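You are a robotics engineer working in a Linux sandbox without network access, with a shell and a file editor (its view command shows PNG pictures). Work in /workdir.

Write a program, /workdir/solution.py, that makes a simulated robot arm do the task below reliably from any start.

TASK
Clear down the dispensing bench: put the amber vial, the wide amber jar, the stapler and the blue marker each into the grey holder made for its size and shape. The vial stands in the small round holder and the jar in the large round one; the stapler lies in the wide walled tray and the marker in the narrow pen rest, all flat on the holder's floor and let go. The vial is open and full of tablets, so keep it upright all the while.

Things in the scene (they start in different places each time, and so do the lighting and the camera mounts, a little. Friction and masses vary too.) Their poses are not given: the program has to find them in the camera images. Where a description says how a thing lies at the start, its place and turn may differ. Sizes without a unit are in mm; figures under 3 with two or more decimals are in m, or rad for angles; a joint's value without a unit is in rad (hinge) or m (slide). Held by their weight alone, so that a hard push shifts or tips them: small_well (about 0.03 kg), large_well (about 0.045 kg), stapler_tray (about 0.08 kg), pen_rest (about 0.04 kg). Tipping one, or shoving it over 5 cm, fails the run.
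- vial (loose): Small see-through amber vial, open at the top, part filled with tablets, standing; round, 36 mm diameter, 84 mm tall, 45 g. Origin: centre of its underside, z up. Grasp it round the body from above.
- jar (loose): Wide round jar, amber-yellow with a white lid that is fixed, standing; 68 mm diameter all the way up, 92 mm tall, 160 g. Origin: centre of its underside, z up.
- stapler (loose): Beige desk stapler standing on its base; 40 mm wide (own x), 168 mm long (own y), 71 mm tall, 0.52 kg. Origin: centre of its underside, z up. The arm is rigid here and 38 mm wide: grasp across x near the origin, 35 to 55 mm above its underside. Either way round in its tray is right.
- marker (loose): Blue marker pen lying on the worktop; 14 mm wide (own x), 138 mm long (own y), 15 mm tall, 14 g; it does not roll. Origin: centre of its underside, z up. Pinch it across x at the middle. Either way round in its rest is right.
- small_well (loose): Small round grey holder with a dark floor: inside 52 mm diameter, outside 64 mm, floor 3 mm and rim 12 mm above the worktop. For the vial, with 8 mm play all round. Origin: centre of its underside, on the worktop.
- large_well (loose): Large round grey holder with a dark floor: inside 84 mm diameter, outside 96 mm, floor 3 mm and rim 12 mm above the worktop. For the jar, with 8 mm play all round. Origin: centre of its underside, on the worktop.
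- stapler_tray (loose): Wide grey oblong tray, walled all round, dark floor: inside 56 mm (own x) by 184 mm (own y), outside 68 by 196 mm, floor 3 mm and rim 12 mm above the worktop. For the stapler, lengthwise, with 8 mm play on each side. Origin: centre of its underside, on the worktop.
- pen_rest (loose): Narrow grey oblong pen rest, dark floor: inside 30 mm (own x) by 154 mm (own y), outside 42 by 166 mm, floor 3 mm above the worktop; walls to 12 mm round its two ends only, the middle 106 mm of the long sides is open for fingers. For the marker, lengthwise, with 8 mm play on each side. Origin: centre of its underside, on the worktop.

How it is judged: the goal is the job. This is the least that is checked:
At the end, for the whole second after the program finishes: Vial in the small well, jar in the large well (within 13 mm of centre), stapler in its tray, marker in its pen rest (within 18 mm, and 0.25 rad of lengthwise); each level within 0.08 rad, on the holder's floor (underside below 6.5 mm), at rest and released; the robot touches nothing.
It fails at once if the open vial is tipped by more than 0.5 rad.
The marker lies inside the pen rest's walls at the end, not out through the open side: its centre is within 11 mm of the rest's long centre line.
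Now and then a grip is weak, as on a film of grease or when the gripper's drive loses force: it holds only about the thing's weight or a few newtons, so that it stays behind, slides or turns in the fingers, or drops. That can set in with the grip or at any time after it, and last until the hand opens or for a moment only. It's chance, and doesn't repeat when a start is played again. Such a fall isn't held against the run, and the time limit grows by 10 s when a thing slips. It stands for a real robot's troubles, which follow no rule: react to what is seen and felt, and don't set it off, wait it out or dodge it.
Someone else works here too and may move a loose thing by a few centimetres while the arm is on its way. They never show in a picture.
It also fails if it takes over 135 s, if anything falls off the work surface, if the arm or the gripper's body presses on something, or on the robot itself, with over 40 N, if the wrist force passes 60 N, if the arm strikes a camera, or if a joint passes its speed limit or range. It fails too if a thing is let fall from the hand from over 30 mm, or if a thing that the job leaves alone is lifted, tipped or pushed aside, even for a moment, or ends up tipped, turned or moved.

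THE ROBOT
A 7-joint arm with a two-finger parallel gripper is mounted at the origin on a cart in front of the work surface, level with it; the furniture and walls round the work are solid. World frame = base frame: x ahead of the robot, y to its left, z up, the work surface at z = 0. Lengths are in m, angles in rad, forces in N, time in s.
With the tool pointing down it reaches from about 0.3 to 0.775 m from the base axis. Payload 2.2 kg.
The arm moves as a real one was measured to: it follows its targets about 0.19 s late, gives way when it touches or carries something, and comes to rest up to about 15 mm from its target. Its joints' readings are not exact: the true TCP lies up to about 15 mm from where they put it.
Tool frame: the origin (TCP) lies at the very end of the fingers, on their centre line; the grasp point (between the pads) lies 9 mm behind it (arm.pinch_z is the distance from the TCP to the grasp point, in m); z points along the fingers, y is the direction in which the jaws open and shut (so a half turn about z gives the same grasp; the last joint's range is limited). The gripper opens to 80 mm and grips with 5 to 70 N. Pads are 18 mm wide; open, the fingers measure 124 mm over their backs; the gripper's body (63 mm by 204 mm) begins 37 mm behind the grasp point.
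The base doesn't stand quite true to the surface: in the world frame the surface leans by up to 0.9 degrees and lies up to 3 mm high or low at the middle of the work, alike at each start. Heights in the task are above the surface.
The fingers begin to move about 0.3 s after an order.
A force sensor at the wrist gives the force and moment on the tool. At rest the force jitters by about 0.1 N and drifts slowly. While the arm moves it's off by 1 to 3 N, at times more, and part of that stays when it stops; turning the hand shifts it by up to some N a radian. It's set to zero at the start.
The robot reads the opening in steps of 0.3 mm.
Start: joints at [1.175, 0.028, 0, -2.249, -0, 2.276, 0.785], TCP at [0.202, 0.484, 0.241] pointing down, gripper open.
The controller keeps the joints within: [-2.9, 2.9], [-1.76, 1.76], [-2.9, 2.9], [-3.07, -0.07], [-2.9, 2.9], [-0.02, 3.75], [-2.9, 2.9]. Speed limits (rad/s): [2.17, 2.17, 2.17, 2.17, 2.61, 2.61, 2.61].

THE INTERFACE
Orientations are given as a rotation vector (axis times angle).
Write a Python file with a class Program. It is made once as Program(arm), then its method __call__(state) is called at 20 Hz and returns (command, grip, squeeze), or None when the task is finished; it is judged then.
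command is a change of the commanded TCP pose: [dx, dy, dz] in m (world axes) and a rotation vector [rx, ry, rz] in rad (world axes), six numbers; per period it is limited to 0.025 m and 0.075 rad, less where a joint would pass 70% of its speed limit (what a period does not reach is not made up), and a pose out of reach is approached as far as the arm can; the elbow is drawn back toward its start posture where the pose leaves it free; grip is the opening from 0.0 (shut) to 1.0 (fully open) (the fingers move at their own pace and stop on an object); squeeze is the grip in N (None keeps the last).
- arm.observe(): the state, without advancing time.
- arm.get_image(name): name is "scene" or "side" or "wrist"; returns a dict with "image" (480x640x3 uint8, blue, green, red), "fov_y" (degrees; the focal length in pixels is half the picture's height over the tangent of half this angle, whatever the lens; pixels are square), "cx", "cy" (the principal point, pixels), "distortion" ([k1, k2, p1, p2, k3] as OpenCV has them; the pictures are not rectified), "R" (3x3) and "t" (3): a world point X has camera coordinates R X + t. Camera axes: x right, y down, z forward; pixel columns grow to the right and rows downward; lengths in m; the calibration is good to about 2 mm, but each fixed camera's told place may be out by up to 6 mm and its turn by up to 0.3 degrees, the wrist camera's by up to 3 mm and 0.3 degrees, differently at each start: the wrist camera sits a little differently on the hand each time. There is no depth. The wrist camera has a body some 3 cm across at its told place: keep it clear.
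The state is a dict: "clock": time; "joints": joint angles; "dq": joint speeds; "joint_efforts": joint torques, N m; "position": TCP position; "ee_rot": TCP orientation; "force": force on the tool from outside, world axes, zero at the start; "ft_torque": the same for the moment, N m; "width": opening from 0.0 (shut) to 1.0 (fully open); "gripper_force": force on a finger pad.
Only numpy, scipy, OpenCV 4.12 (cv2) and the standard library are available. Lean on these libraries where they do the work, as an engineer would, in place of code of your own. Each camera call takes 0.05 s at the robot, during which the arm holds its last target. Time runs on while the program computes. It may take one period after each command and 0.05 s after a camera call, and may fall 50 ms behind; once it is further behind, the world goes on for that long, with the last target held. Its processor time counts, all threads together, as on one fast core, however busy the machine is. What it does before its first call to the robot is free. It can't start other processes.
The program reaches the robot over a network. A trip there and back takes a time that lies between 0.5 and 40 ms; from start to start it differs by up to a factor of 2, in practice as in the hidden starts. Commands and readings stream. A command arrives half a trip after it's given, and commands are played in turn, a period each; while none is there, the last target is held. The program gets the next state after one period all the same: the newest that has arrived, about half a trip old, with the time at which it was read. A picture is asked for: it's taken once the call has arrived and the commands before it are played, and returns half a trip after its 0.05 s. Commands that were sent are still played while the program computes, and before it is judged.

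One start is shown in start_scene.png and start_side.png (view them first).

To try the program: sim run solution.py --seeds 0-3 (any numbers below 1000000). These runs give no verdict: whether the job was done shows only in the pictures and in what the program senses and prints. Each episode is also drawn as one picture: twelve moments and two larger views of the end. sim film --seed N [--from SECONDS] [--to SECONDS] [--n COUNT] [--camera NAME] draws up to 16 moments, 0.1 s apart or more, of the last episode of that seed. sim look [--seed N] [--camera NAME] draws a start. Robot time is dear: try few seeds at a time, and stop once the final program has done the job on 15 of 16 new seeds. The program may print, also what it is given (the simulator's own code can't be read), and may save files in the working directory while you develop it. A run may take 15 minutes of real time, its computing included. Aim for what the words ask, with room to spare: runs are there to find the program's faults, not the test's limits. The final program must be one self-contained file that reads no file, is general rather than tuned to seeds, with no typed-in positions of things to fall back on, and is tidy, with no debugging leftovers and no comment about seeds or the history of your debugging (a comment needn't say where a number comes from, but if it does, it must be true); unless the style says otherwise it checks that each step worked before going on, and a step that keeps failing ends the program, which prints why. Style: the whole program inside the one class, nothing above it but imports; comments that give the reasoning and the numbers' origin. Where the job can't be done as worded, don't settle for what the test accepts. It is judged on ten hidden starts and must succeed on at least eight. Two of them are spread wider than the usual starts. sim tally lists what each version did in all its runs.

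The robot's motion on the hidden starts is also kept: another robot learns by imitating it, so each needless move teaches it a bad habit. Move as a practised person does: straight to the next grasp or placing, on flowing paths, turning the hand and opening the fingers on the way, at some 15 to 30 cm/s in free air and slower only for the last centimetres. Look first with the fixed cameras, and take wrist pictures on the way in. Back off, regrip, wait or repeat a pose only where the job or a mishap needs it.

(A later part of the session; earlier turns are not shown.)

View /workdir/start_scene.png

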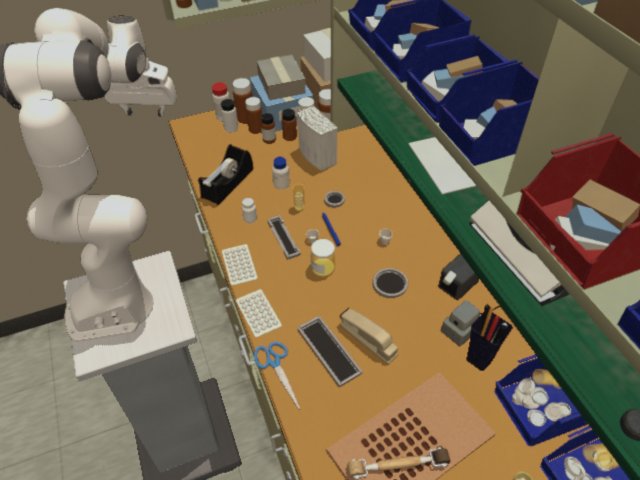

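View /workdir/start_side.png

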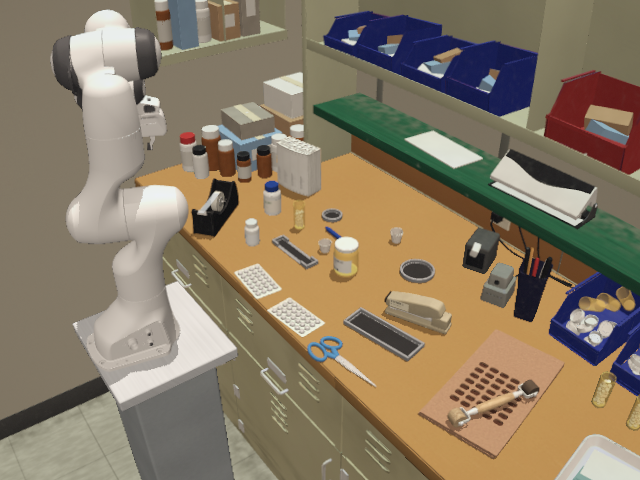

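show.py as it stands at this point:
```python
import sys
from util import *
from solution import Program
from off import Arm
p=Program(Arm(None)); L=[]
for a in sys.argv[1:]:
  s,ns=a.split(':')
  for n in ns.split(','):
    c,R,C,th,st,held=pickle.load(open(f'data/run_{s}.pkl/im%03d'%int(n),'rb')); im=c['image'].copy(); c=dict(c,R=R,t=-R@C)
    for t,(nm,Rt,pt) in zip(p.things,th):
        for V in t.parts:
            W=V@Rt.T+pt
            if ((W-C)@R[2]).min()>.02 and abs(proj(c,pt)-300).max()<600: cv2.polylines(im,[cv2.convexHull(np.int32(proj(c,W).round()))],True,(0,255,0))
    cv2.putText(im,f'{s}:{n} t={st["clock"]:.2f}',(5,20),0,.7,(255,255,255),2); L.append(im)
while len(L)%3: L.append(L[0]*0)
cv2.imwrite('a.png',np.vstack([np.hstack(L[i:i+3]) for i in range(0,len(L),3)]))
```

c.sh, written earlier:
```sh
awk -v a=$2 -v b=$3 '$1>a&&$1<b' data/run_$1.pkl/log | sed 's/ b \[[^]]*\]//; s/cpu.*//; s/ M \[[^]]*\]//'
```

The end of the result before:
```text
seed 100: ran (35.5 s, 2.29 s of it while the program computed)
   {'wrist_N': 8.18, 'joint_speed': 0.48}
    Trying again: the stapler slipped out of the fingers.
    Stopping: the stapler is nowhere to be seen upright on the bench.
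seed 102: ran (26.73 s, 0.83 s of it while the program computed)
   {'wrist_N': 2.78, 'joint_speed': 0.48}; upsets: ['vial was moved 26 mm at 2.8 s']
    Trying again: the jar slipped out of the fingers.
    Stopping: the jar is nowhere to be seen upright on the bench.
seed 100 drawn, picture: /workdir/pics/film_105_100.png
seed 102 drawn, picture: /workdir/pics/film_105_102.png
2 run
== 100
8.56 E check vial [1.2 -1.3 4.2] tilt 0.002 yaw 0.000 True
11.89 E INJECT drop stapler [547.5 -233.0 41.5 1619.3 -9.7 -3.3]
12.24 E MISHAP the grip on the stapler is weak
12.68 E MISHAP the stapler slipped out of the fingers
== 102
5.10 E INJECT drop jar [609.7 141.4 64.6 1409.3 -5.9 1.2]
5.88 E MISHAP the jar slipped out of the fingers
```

```bash
cd /workdir && bash c.sh 102 5 14 | grep -v -e ' T ' -e ' v '; echo; bash c.sh 100 11.8 21 | grep -v -e ' T ' -e ' v '; A=$(bash c.sh 102 6 14 | awk '$2=="V"&&$5=="jar"{print $3}' | head -3| paste -sd,); B=$(bash c.sh 100 12.7 22 | awk '$2=="V"&&$5=="stapler"{print $3}' | head -3| paste -sd,); python3 show.py 102:$A 100:$B
```

View /workdir/a.png

```text
5.10 E INJECT drop jar [609.7 141.4 64.6 1409.3 -5.9 1.2]
5.45 H 7 [-2.0 0.0 63.3] [11.4 -0.0] None 0.89/0.38
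5.45 V 7 wrist large well False [435.7 -79.3 0.1] [0.6 -0.3 -0.5] d [0.0 0.0 0.0]
5.45 V 7 wrist marker True [486.0 111.9 -0.1] [-0.1 0.2 -197.3] d [4.0 5.9 -0.1] 0.93/0.63 0.93/0.63 0.93/0.63 0.52/0.61 0.17/0.57
5.88 E MISHAP the jar slipped out of the fingers
5.88 e let_go jar
6.62 e look_for jar
7.83 e arrived False
8.12 V 8 wrist jar False [608.9 136.6 0.0] [0.0 0.0 15.9] d [0.0 0.0 0.0] 0.00/1.00 0.04/0.59 0.03/0.68 0.04/0.72
9.21 e arrived False
9.46 V 9 wrist jar False [608.9 136.6 0.0] [0.0 0.0 15.9] d [0.0 0.0 0.0] 0.00/1.00 0.12/0.74 0.21/1.00 0.81/0.26
10.75 e arrived False
11.00 V 12 wrist jar False [620.0 220.0 0.0] [0.0 0.0 0.0] d [0.0 0.0 0.0] 0.00/0.77 0.40/0.56 0.22/0.82 0.32/1.00
12.43 e arrived False
12.68 V 13 wrist jar False [460.0 250.0 0.0] [0.0 0.0 0.0] d [0.0 0.0 0.0] 0.00/1.00 0.29/0.87 0.16/0.93 0.12/0.44

11.89 E INJECT drop stapler [547.5 -233.0 41.5 1619.3 -9.7 -3.3]
12.24 E MISHAP the grip on the stapler is weak
12.24 e put_back stapler
12.49 H 15 [-1.5 -0.0 41.5] [9.7 0.0] None 0.00/0.54 0.00/0.49 0.00/0.53 0.03/0.46 0.00/0.52 0.00/0.44 0.00/0.56
12.68 E MISHAP the stapler slipped out of the fingers
12.68 e let_go stapler
13.38 e look_for stapler
13.97 e arrived False
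14.22 V 16 wrist stapler False [551.0 -235.0 0.0] [0.0 0.0 63.8] d [0.0 0.0 0.0] -0.00/1.00 0.07/0.64 0.01/0.79 0.01/0.73 0.02/0.76
15.41 e arrived False
15.66 V 17 wrist stapler False [551.0 -235.0 0.0] [0.0 0.0 63.8] d [0.0 0.0 0.0] 0.00/1.00 0.44/1.00 0.28/1.00 0.42/1.00 0.25/0.93
17.17 e arrived False
17.42 V 20 wrist stapler False [620.0 -233.0 0.0] [0.0 0.0 0.0] d [0.0 0.0 0.0] 0.28/1.00 0.58/1.00 0.31/1.00 0.58/1.00 0.28/1.00
20.17 e arrived False
20.42 V 21 wrist stapler False [460.0 250.0 0.0] [0.0 0.0 0.0] d [0.0 0.0 0.0] 0.02/1.00 0.02/0.58 0.20/0.84 0.02/0.54 0.21/0.82
```

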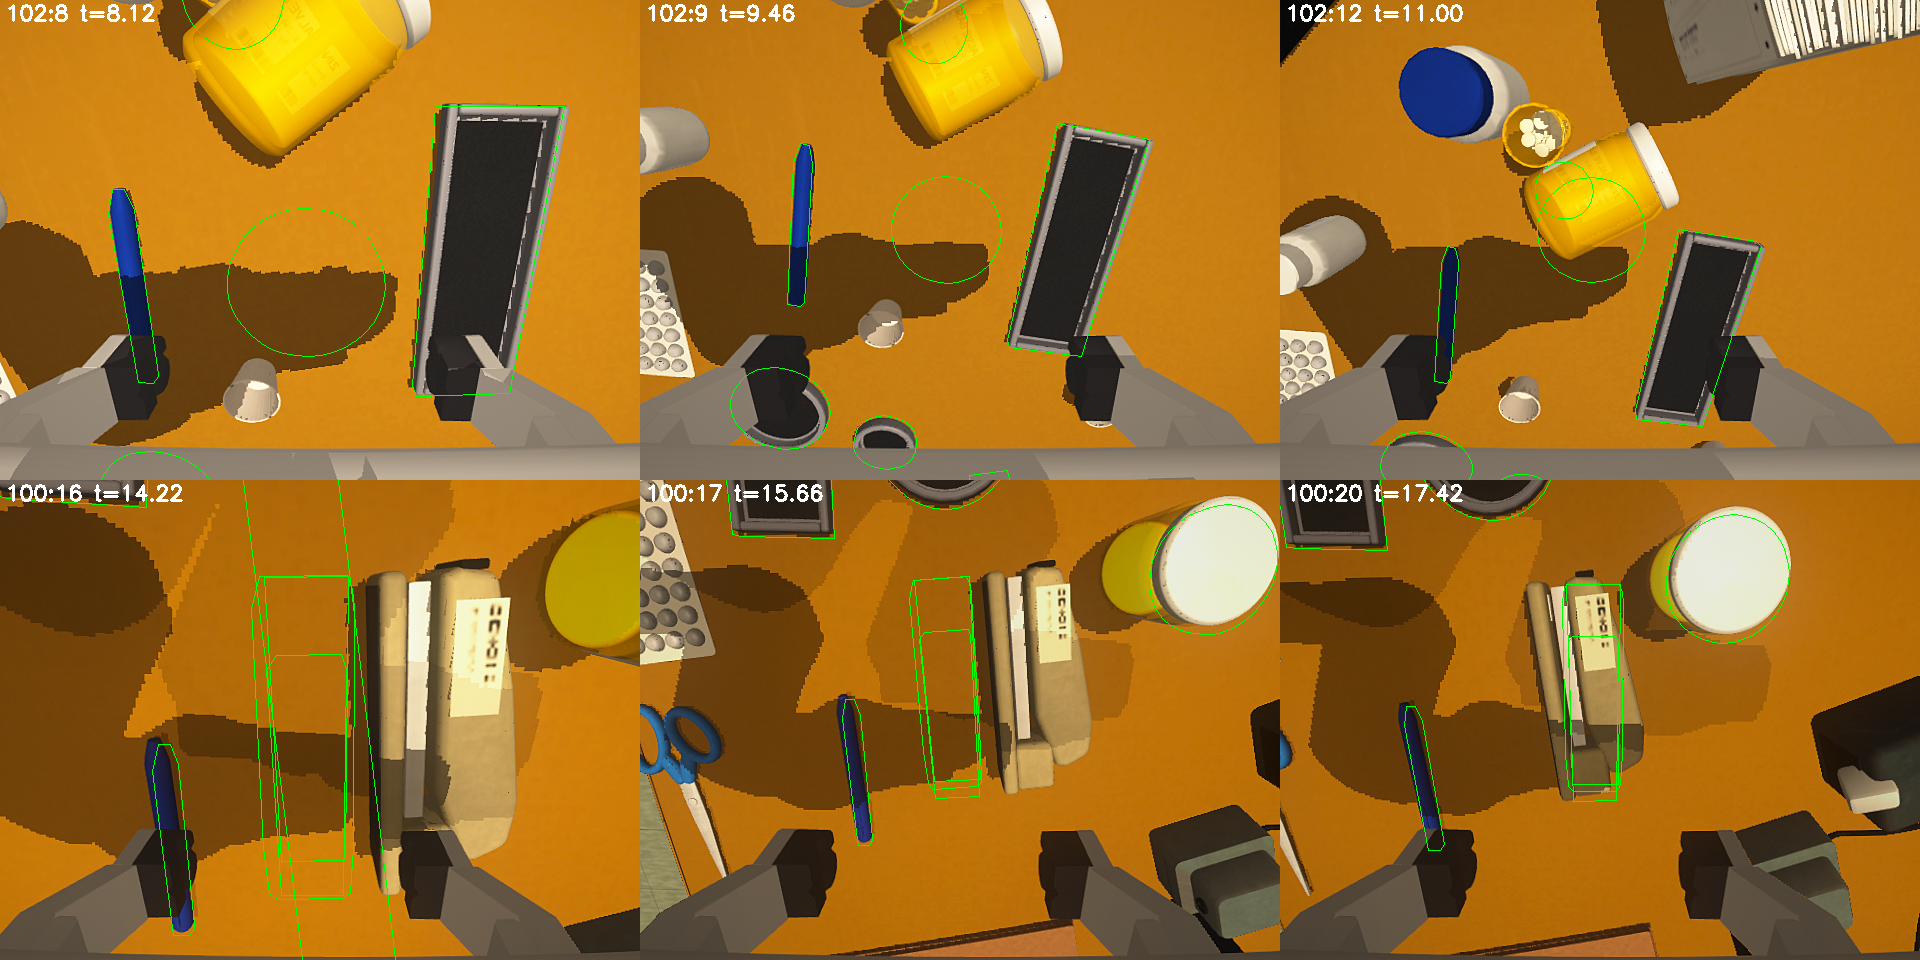

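```bash
cd /workdir && python3 - <<'E'
import ast,re
t=open('solution.py').read(); m=ast.parse(t)
print([type(n).__name__ for n in m.body])
for n in ast.walk(m):
    if isinstance(n,ast.FunctionDef) and len(re.findall(r'\b'+n.name+r'\b',t))<2: print('unused',n.name)
    if isinstance(n,ast.Attribute) and isinstance(n.ctx,ast.Store) and len(re.findall(r'\b'+n.attr+r'\b',t))<2: print('unused attr',n.attr)
print([(i+1,len(l)) for i,l in enumerate(t.split('\n')) if len(l)>120], re.findall(r'(?i).*(?:seed|debug|open\().*',t))
E
sim run solution.py --seeds 200-203
```

```text
['ImportFrom', 'ImportFrom', 'ImportFrom', 'Import', 'Import', 'ImportFrom', 'ImportFrom', 'ImportFrom', 'ClassDef']
unused __call__
[] []
seed 200: ran (35.2 s, 0.87 s of it while the program computed)
  peaks (forces smoothed over 0.04 s; joint_speed as a share of its limit): {'wrist_N': 7.57, 'joint_speed': 0.43}
  printed:
    All four things were seen in their holders.
seed 201: ran (32.91 s, 0.88 s of it while the program computed)
  peaks (forces smoothed over 0.04 s; joint_speed as a share of its limit): {'wrist_N': 5.87, 'joint_speed': 0.38}
  printed:
    All four things were seen in their holders.
seed 202: ran (31.07 s, 0.86 s of it while the program computed)
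  peaks (forces smoothed over 0.04 s; joint_speed as a share of its limit): {'wrist_N': 11.36, 'joint_speed': 0.37}
  printed:
    All four things were seen in their holders.
seed 203: ran (34.67 s, 0.84 s of it while the program computed)
  peaks (forces smoothed over 0.04 s; joint_speed as a share of its limit): {'wrist_N': 7.75, 'joint_speed': 0.4}; upsets: ['vial was moved 23 mm at 3.3 s']
  printed:
    All four things were seen in their holders.
seed 200 drawn, picture: /workdir/pics/film_109_200.png
seed 201 drawn, picture: /workdir/pics/film_109_201.png
seed 202 drawn, picture: /workdir/pics/film_109_202.png
seed 203 drawn, picture: /workdir/pics/film_109_203.png
4 run
```

```bash
cd /workdir && cat > ends.py <<'E'
import sys,glob,cv2,numpy as np,os
o=[]
for s in sys.argv[1:]:
    im=cv2.imread(max(glob.glob(f'pics/film_*_{s}.png'),key=os.path.getmtime))
    a=cv2.resize(im[770:1020,760:1090],None,fx=2.8,fy=2.8,interpolation=cv2.INTER_CUBIC)
    a[-195:,:260]=cv2.resize(im[675:,:600],(260,195),interpolation=cv2.INTER_AREA)
    cv2.putText(a,s,(10,30),0,1,(0,255,255),2); o.append(a)
cv2.imwrite('a.png',np.vstack([np.hstack(o[i:i+2]) for i in range(0,len(o),2)]))
E
python3 ends.py 200 201 202 203
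```

View /workdir/a.png

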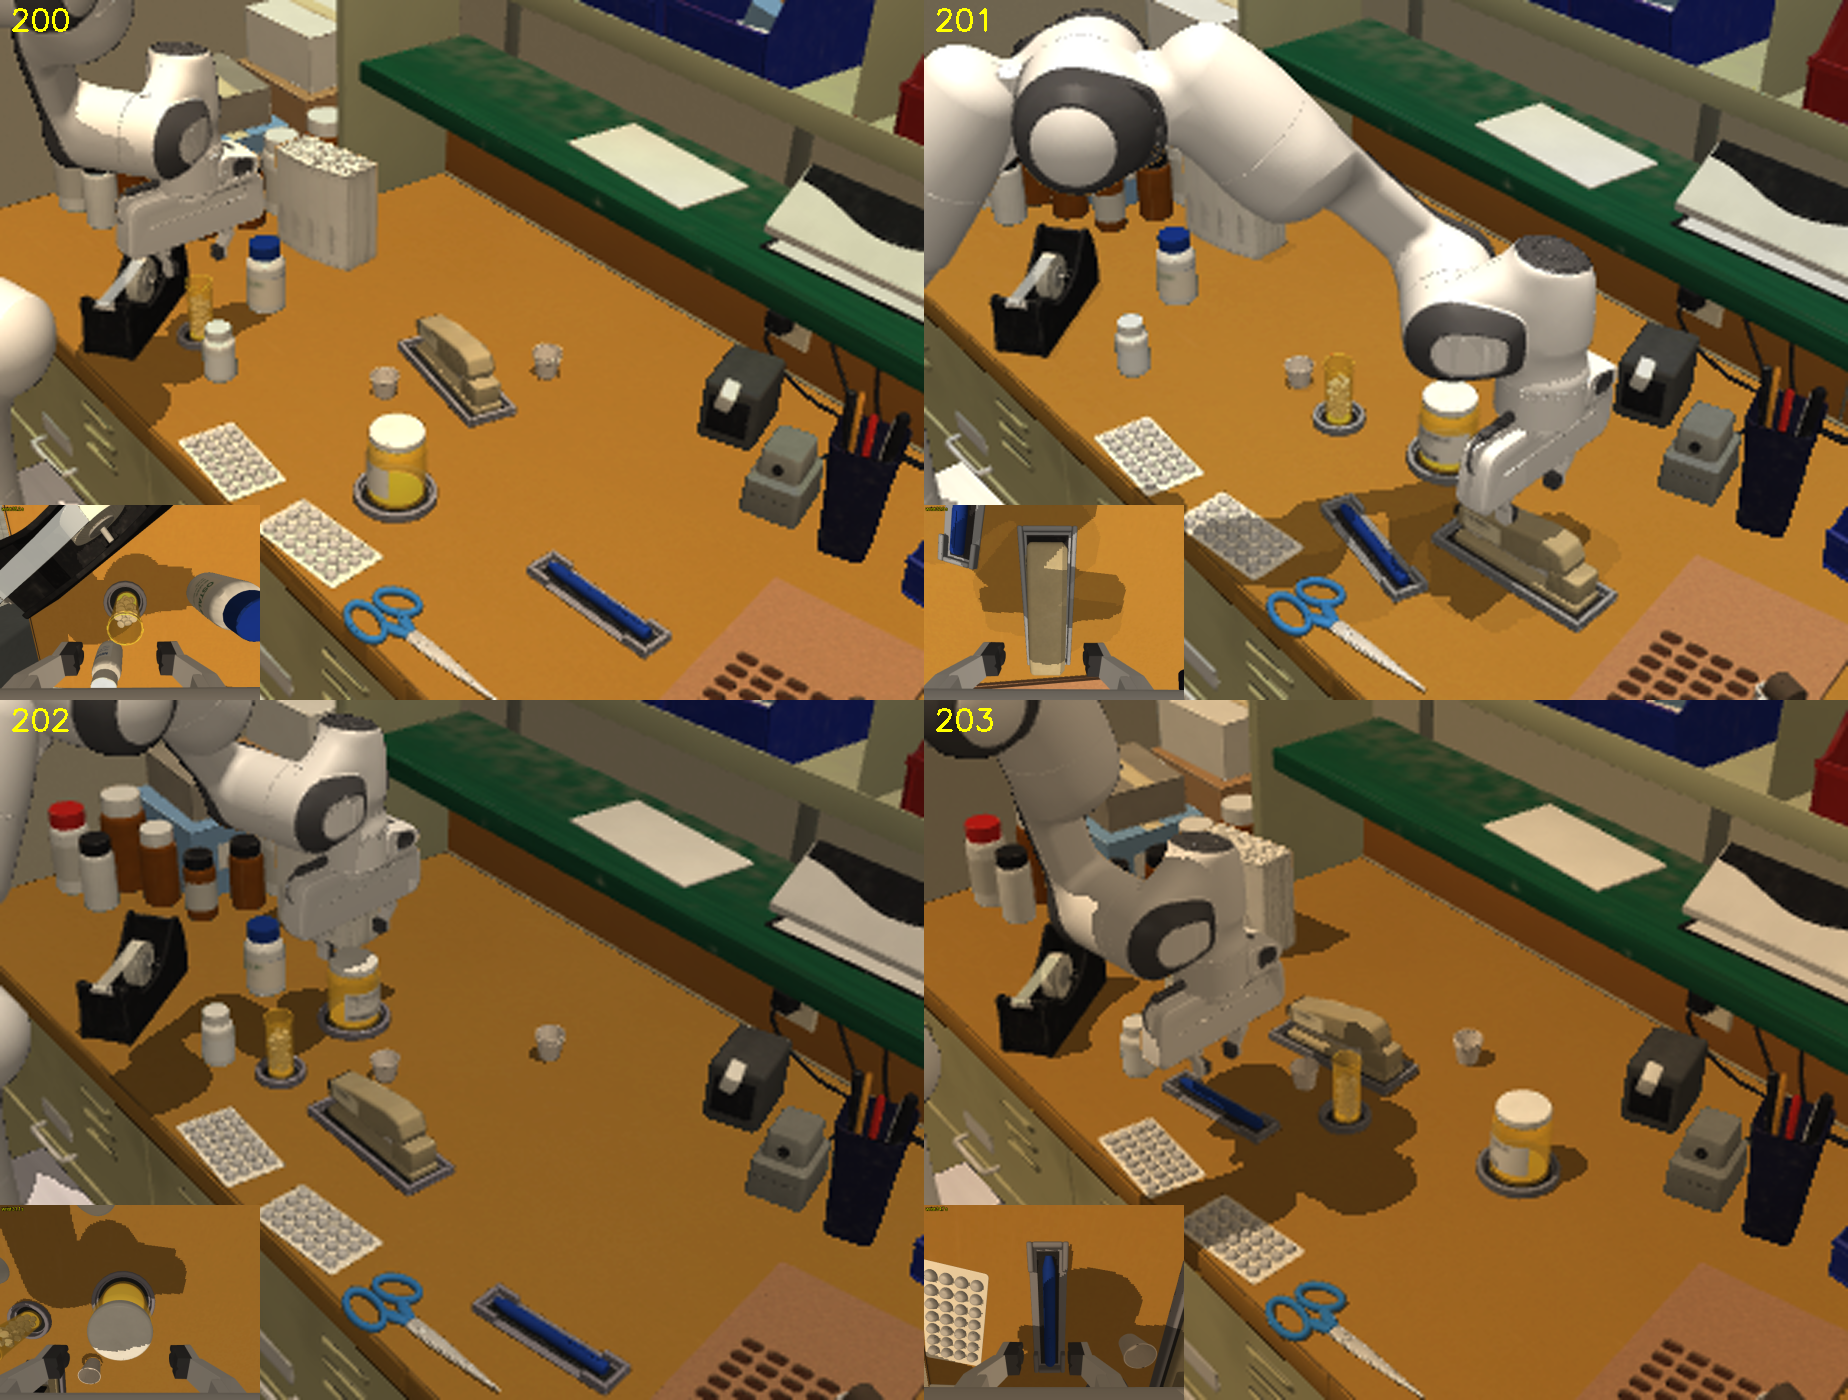

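```bash
cd /workdir && sim run solution.py --seeds 204-209 | grep -v -e printed: -e drawn | sed 's/peaks (.*limit)://'; python3 ends.py 204 205 206 207 208 209
```

View /workdir/a.png

```text
seed 204: ran (36.33 s, 0.88 s of it while the program computed)
   {'wrist_N': 7.12, 'joint_speed': 0.52}
    Trying again: the grip on the jar is weak.
    All four things were seen in their holders.
seed 205: ran (35.79 s, 0.86 s of it while the program computed)
   {'wrist_N': 6.61, 'joint_speed': 0.46}; upsets: ['vial was moved 21 mm at 2.8 s']
    Trying again: the grip on the vial is weak.
    All four things were seen in their holders.
seed 206: ran (41.31 s, 0.86 s of it while the program computed)
   {'wrist_N': 7.06, 'joint_speed': 0.42}; upsets: ['vial was moved 22 mm at 3.6 s']
    Trying again: the grip on the jar is weak.
    All four things were seen in their holders.
seed 207: ran (40.34 s, 0.85 s of it while the program computed)
   {'wrist_N': 6.44, 'joint_speed': 0.68}; upsets: ['vial was moved 16 mm at 3.5 s']
    Trying again: the grip on the jar is weak.
    All four things were seen in their holders.
seed 208: ran (31.16 s, 0.88 s of it while the program computed)
   {'wrist_N': 5.54, 'joint_speed': 0.45}
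    All four things were seen in their holders.
seed 209: ran (37.01 s, 0.82 s of it while the program computed)
   {'wrist_N': 6.67, 'joint_speed': 0.45}
    Trying again: the grip on the marker is weak.
    All four things were seen in their holders.
6 run
```

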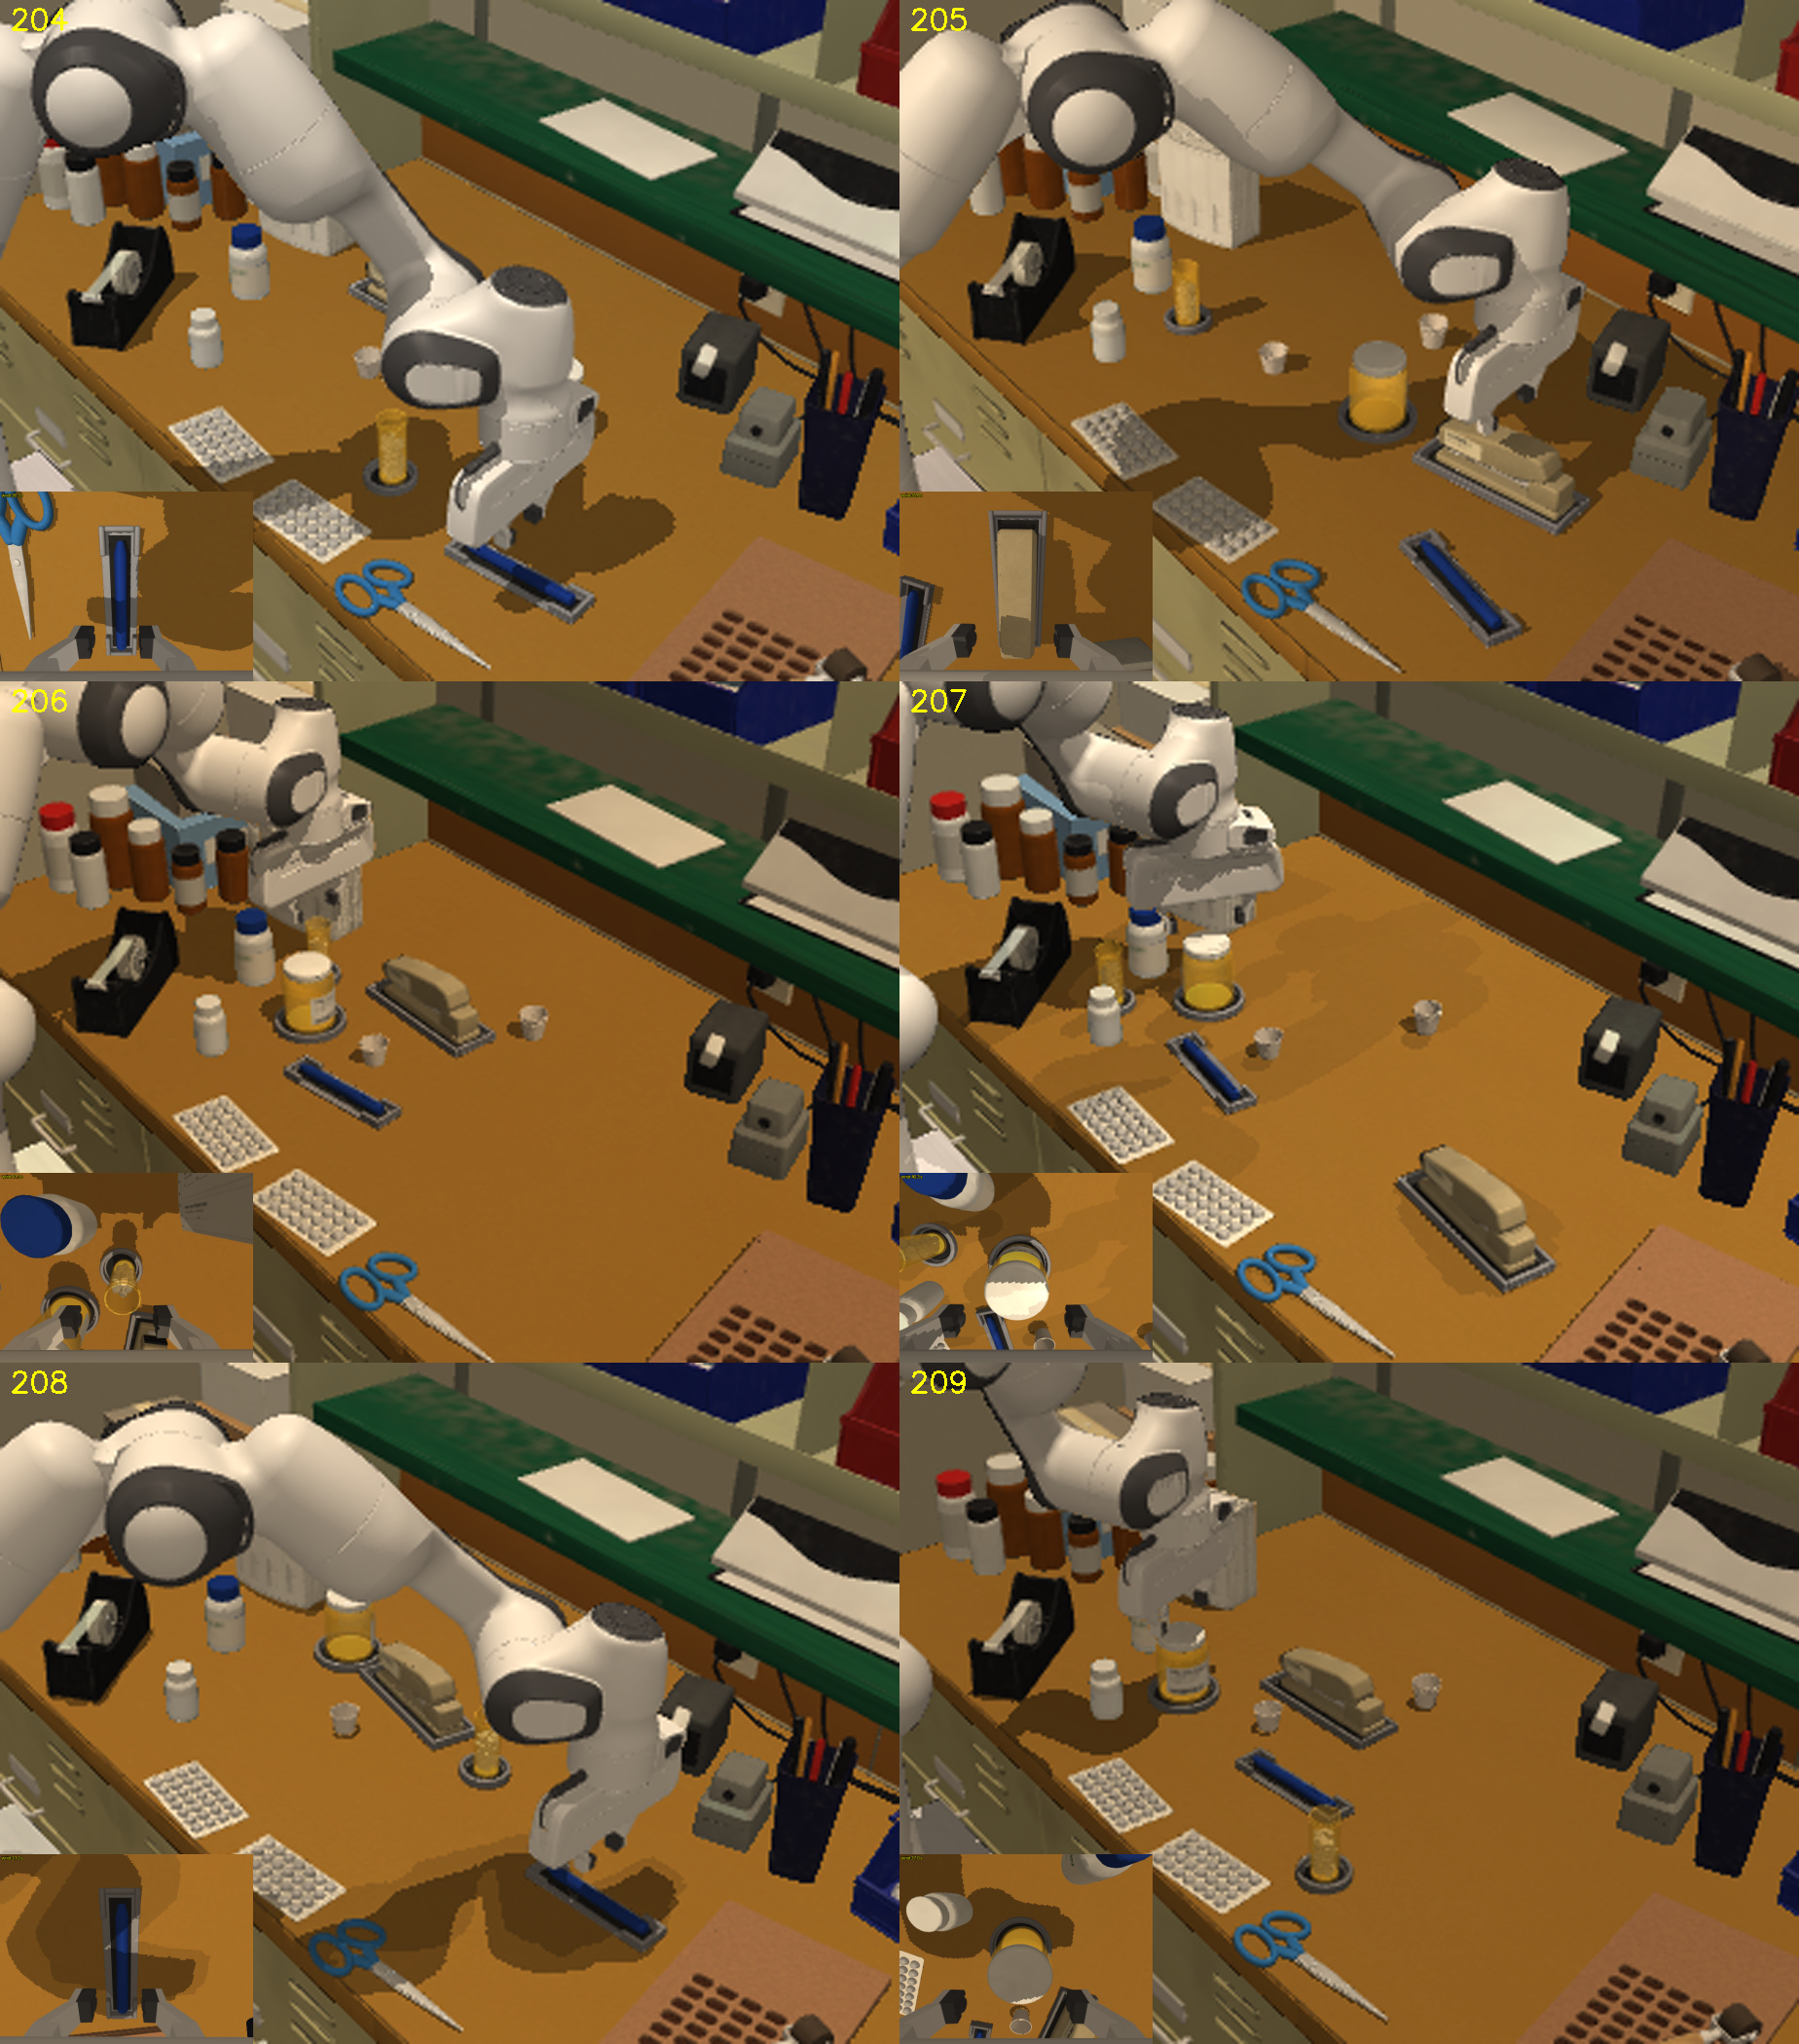

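```bash
cd /workdir && sim run solution.py --seeds 210-215 | grep -v -e printed: -e drawn | sed 's/peaks (.*limit)://'; python3 ends.py 210 211 212 213 214 215; sim film --seed 204 --from 27 --to 36.3 --n 4 --camera scene | tee f.txt; cp $(grep -o '/workdir[^ ]*png' f.txt | head -1) b.png
```

View /workdir/a.png

View /workdir/b.png

```text
seed 210: ran (32.95 s, 0.82 s of it while the program computed)
   {'wrist_N': 8.19, 'joint_speed': 0.45}; upsets: ['vial was moved 23 mm at 6.9 s']
    All four things were seen in their holders.
seed 211: ran (31.57 s, 0.81 s of it while the program computed)
   {'wrist_N': 7.56, 'joint_speed': 0.41}; upsets: ['vial was moved 22 mm at 10.2 s']
    All four things were seen in their holders.
seed 212: ran (33.81 s, 0.89 s of it while the program computed)
   {'wrist_N': 5.29, 'joint_speed': 0.45}
    All four things were seen in their holders.
seed 213: ran (32.88 s, 0.86 s of it while the program computed)
   {'wrist_N': 7.36, 'joint_speed': 0.47}
    All four things were seen in their holders.
seed 214: ran (41.53 s, 0.89 s of it while the program computed)
   {'wrist_N': 8.14, 'joint_speed': 0.36}; upsets: ['vial was moved 24 mm at 2.9 s']
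    All four things were seen in their holders.
seed 215: ran (32.51 s, 0.83 s of it while the program computed)
   {'wrist_N': 5.77, 'joint_speed': 0.41}; upsets: ['vial was moved 25 mm at 2.7 s']
    All four things were seen in their holders.
6 run
picture: /workdir/pics/part_0_204.png
```

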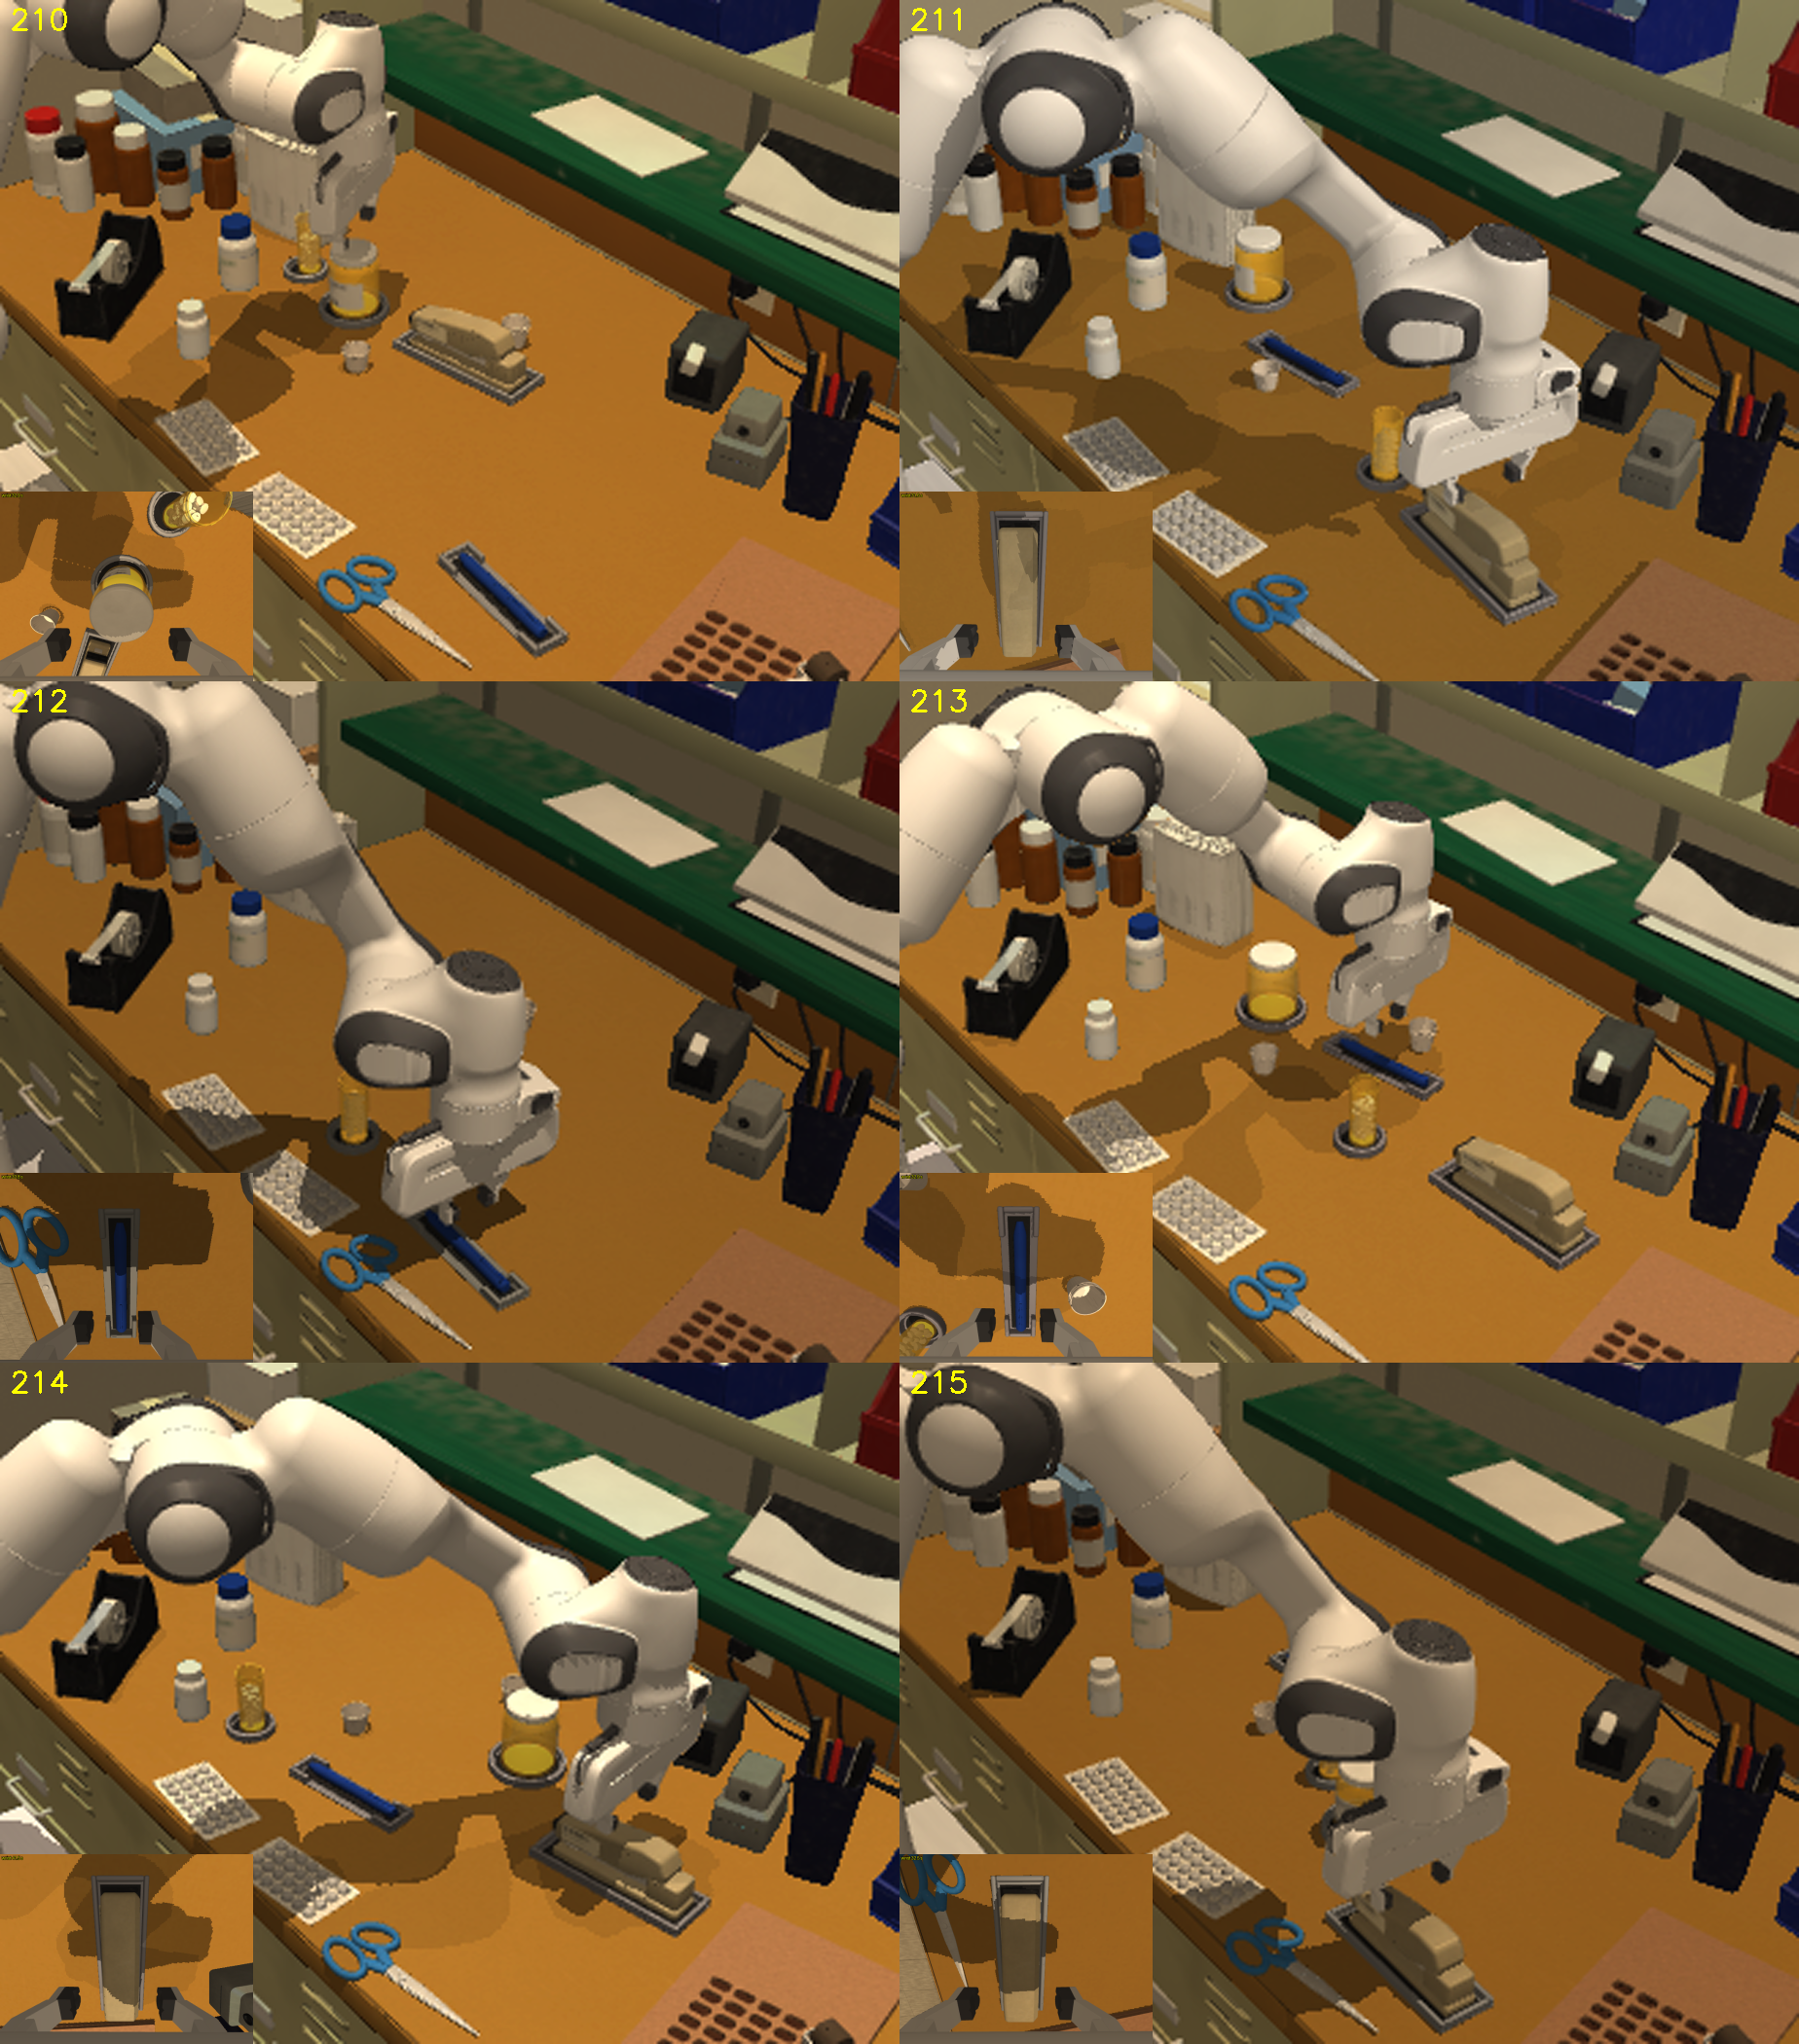

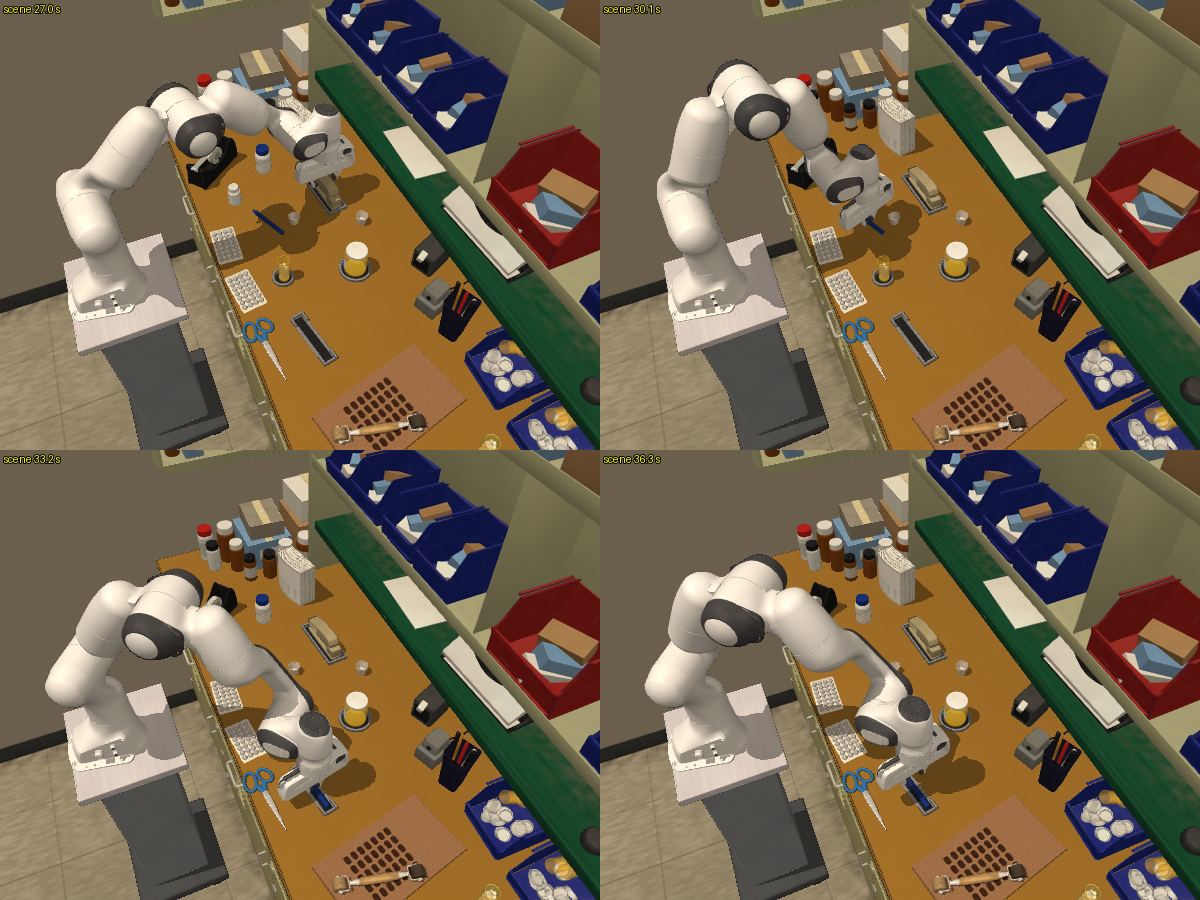

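```bash
cd /workdir && a=$(sim film --seed 212 --from 27.5 --to 33.8 --n 2 --camera scene | grep -o '/workdir[^ ]*png'); b=$(sim film --seed 215 --from 26 --to 32.5 --n 2 --camera scene| grep -o '/workdir[^ ]*png'); python3 -c "
import cv2,numpy as np
cv2.imwrite('a.png',np.vstack([cv2.imread('$a'),cv2.imread('$b')]))"; cp $(sim film --seed 214 --from 3 --to 36 --n 16 --camera wrist | grep -o '/workdir[^ ]*png') b.png; sim tally
```

View /workdir/a.png

View /workdir/b.png

```text
versions 1-1: 74 runs
version 2, probe1.py: 3 runs, on seeds 10,20,23; peak wrist force 1 N, highest fall 0 mm
version 3, probe1.py: 3 runs, on seeds 10,20,23; peak wrist force 1 N, highest fall 0 mm
version 4, probe2.py: 1 runs, on seeds 10; peak wrist force 4 N, highest fall 0 mm
version 5, dev.py: 1 runs, on seeds 10; peak wrist force 9 N, highest fall 1 mm
version 6, probe3.py: 1 runs, on seeds 10; peak wrist force 1 N, highest fall 0 mm
version 7, dev.py: 4 runs, on seeds 1,10,20,23; peak wrist force 8 N, highest fall 6 mm
version 8, dev.py: 4 runs, on seeds 0,9,17,23; peak wrist force 11 N, highest fall 0 mm
version 9, dev.py: 6 runs, on seeds 35,45,56,60,65,71; peak wrist force 14 N, highest fall 0 mm
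version 10, dev.py: 4 runs, on seeds 100-103; peak wrist force 8 N, highest fall 1 mm
version 11, dev.py: 2 runs, on seeds 100,102; peak wrist force 10 N, highest fall 32 mm
version 12, dev.py: 2 runs, on seeds 100,102; peak wrist force 8 N, highest fall 26 mm
version 13, solution.py as it stands: 16 runs, on seeds 200-215; peak wrist force 11 N, highest fall 1 mm
```

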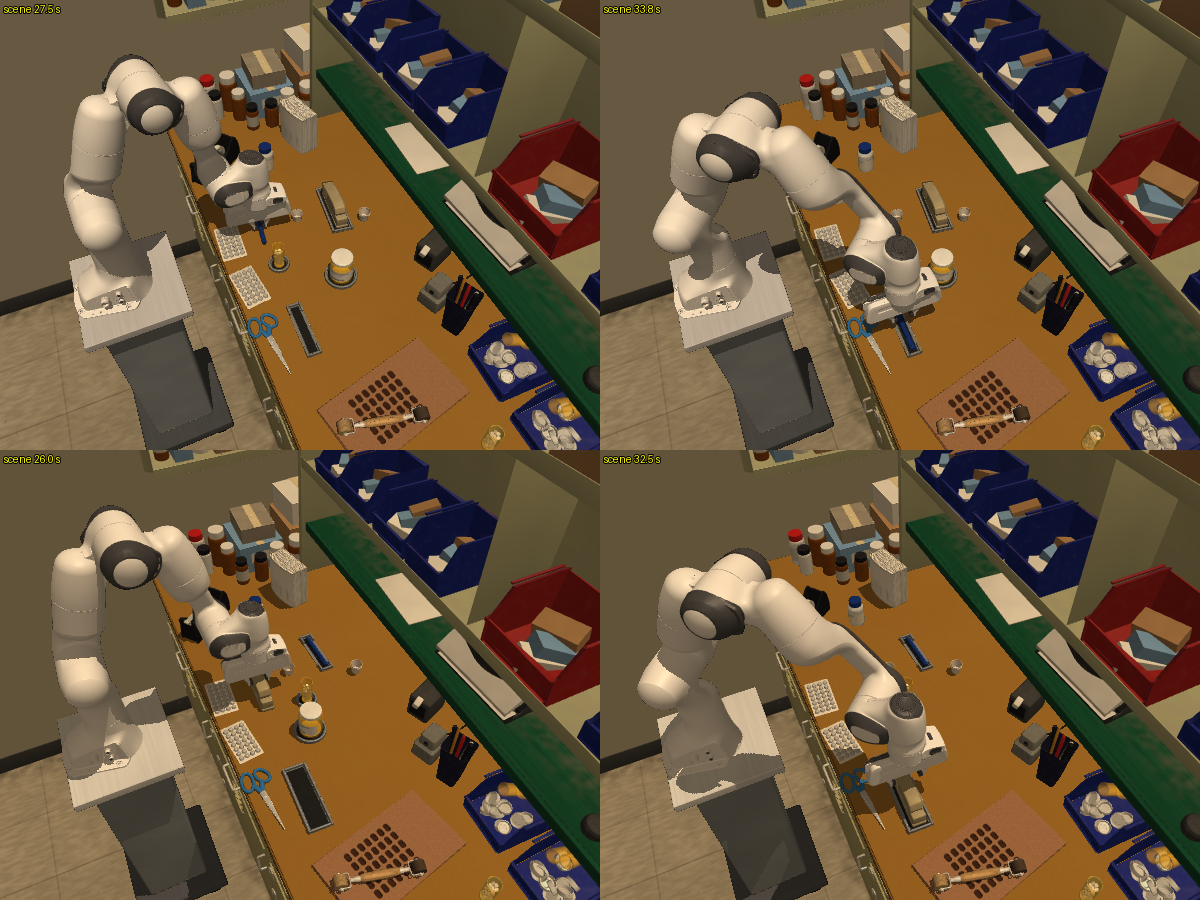

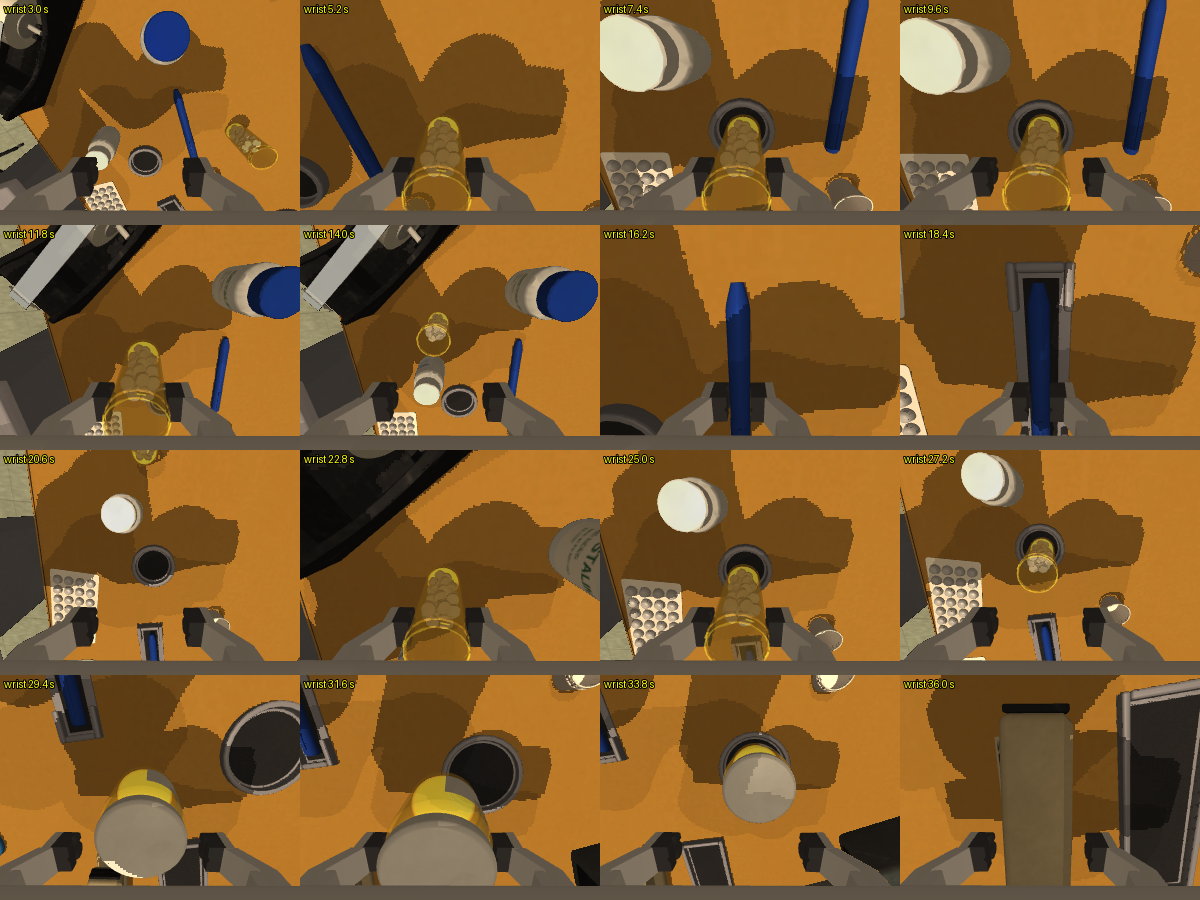

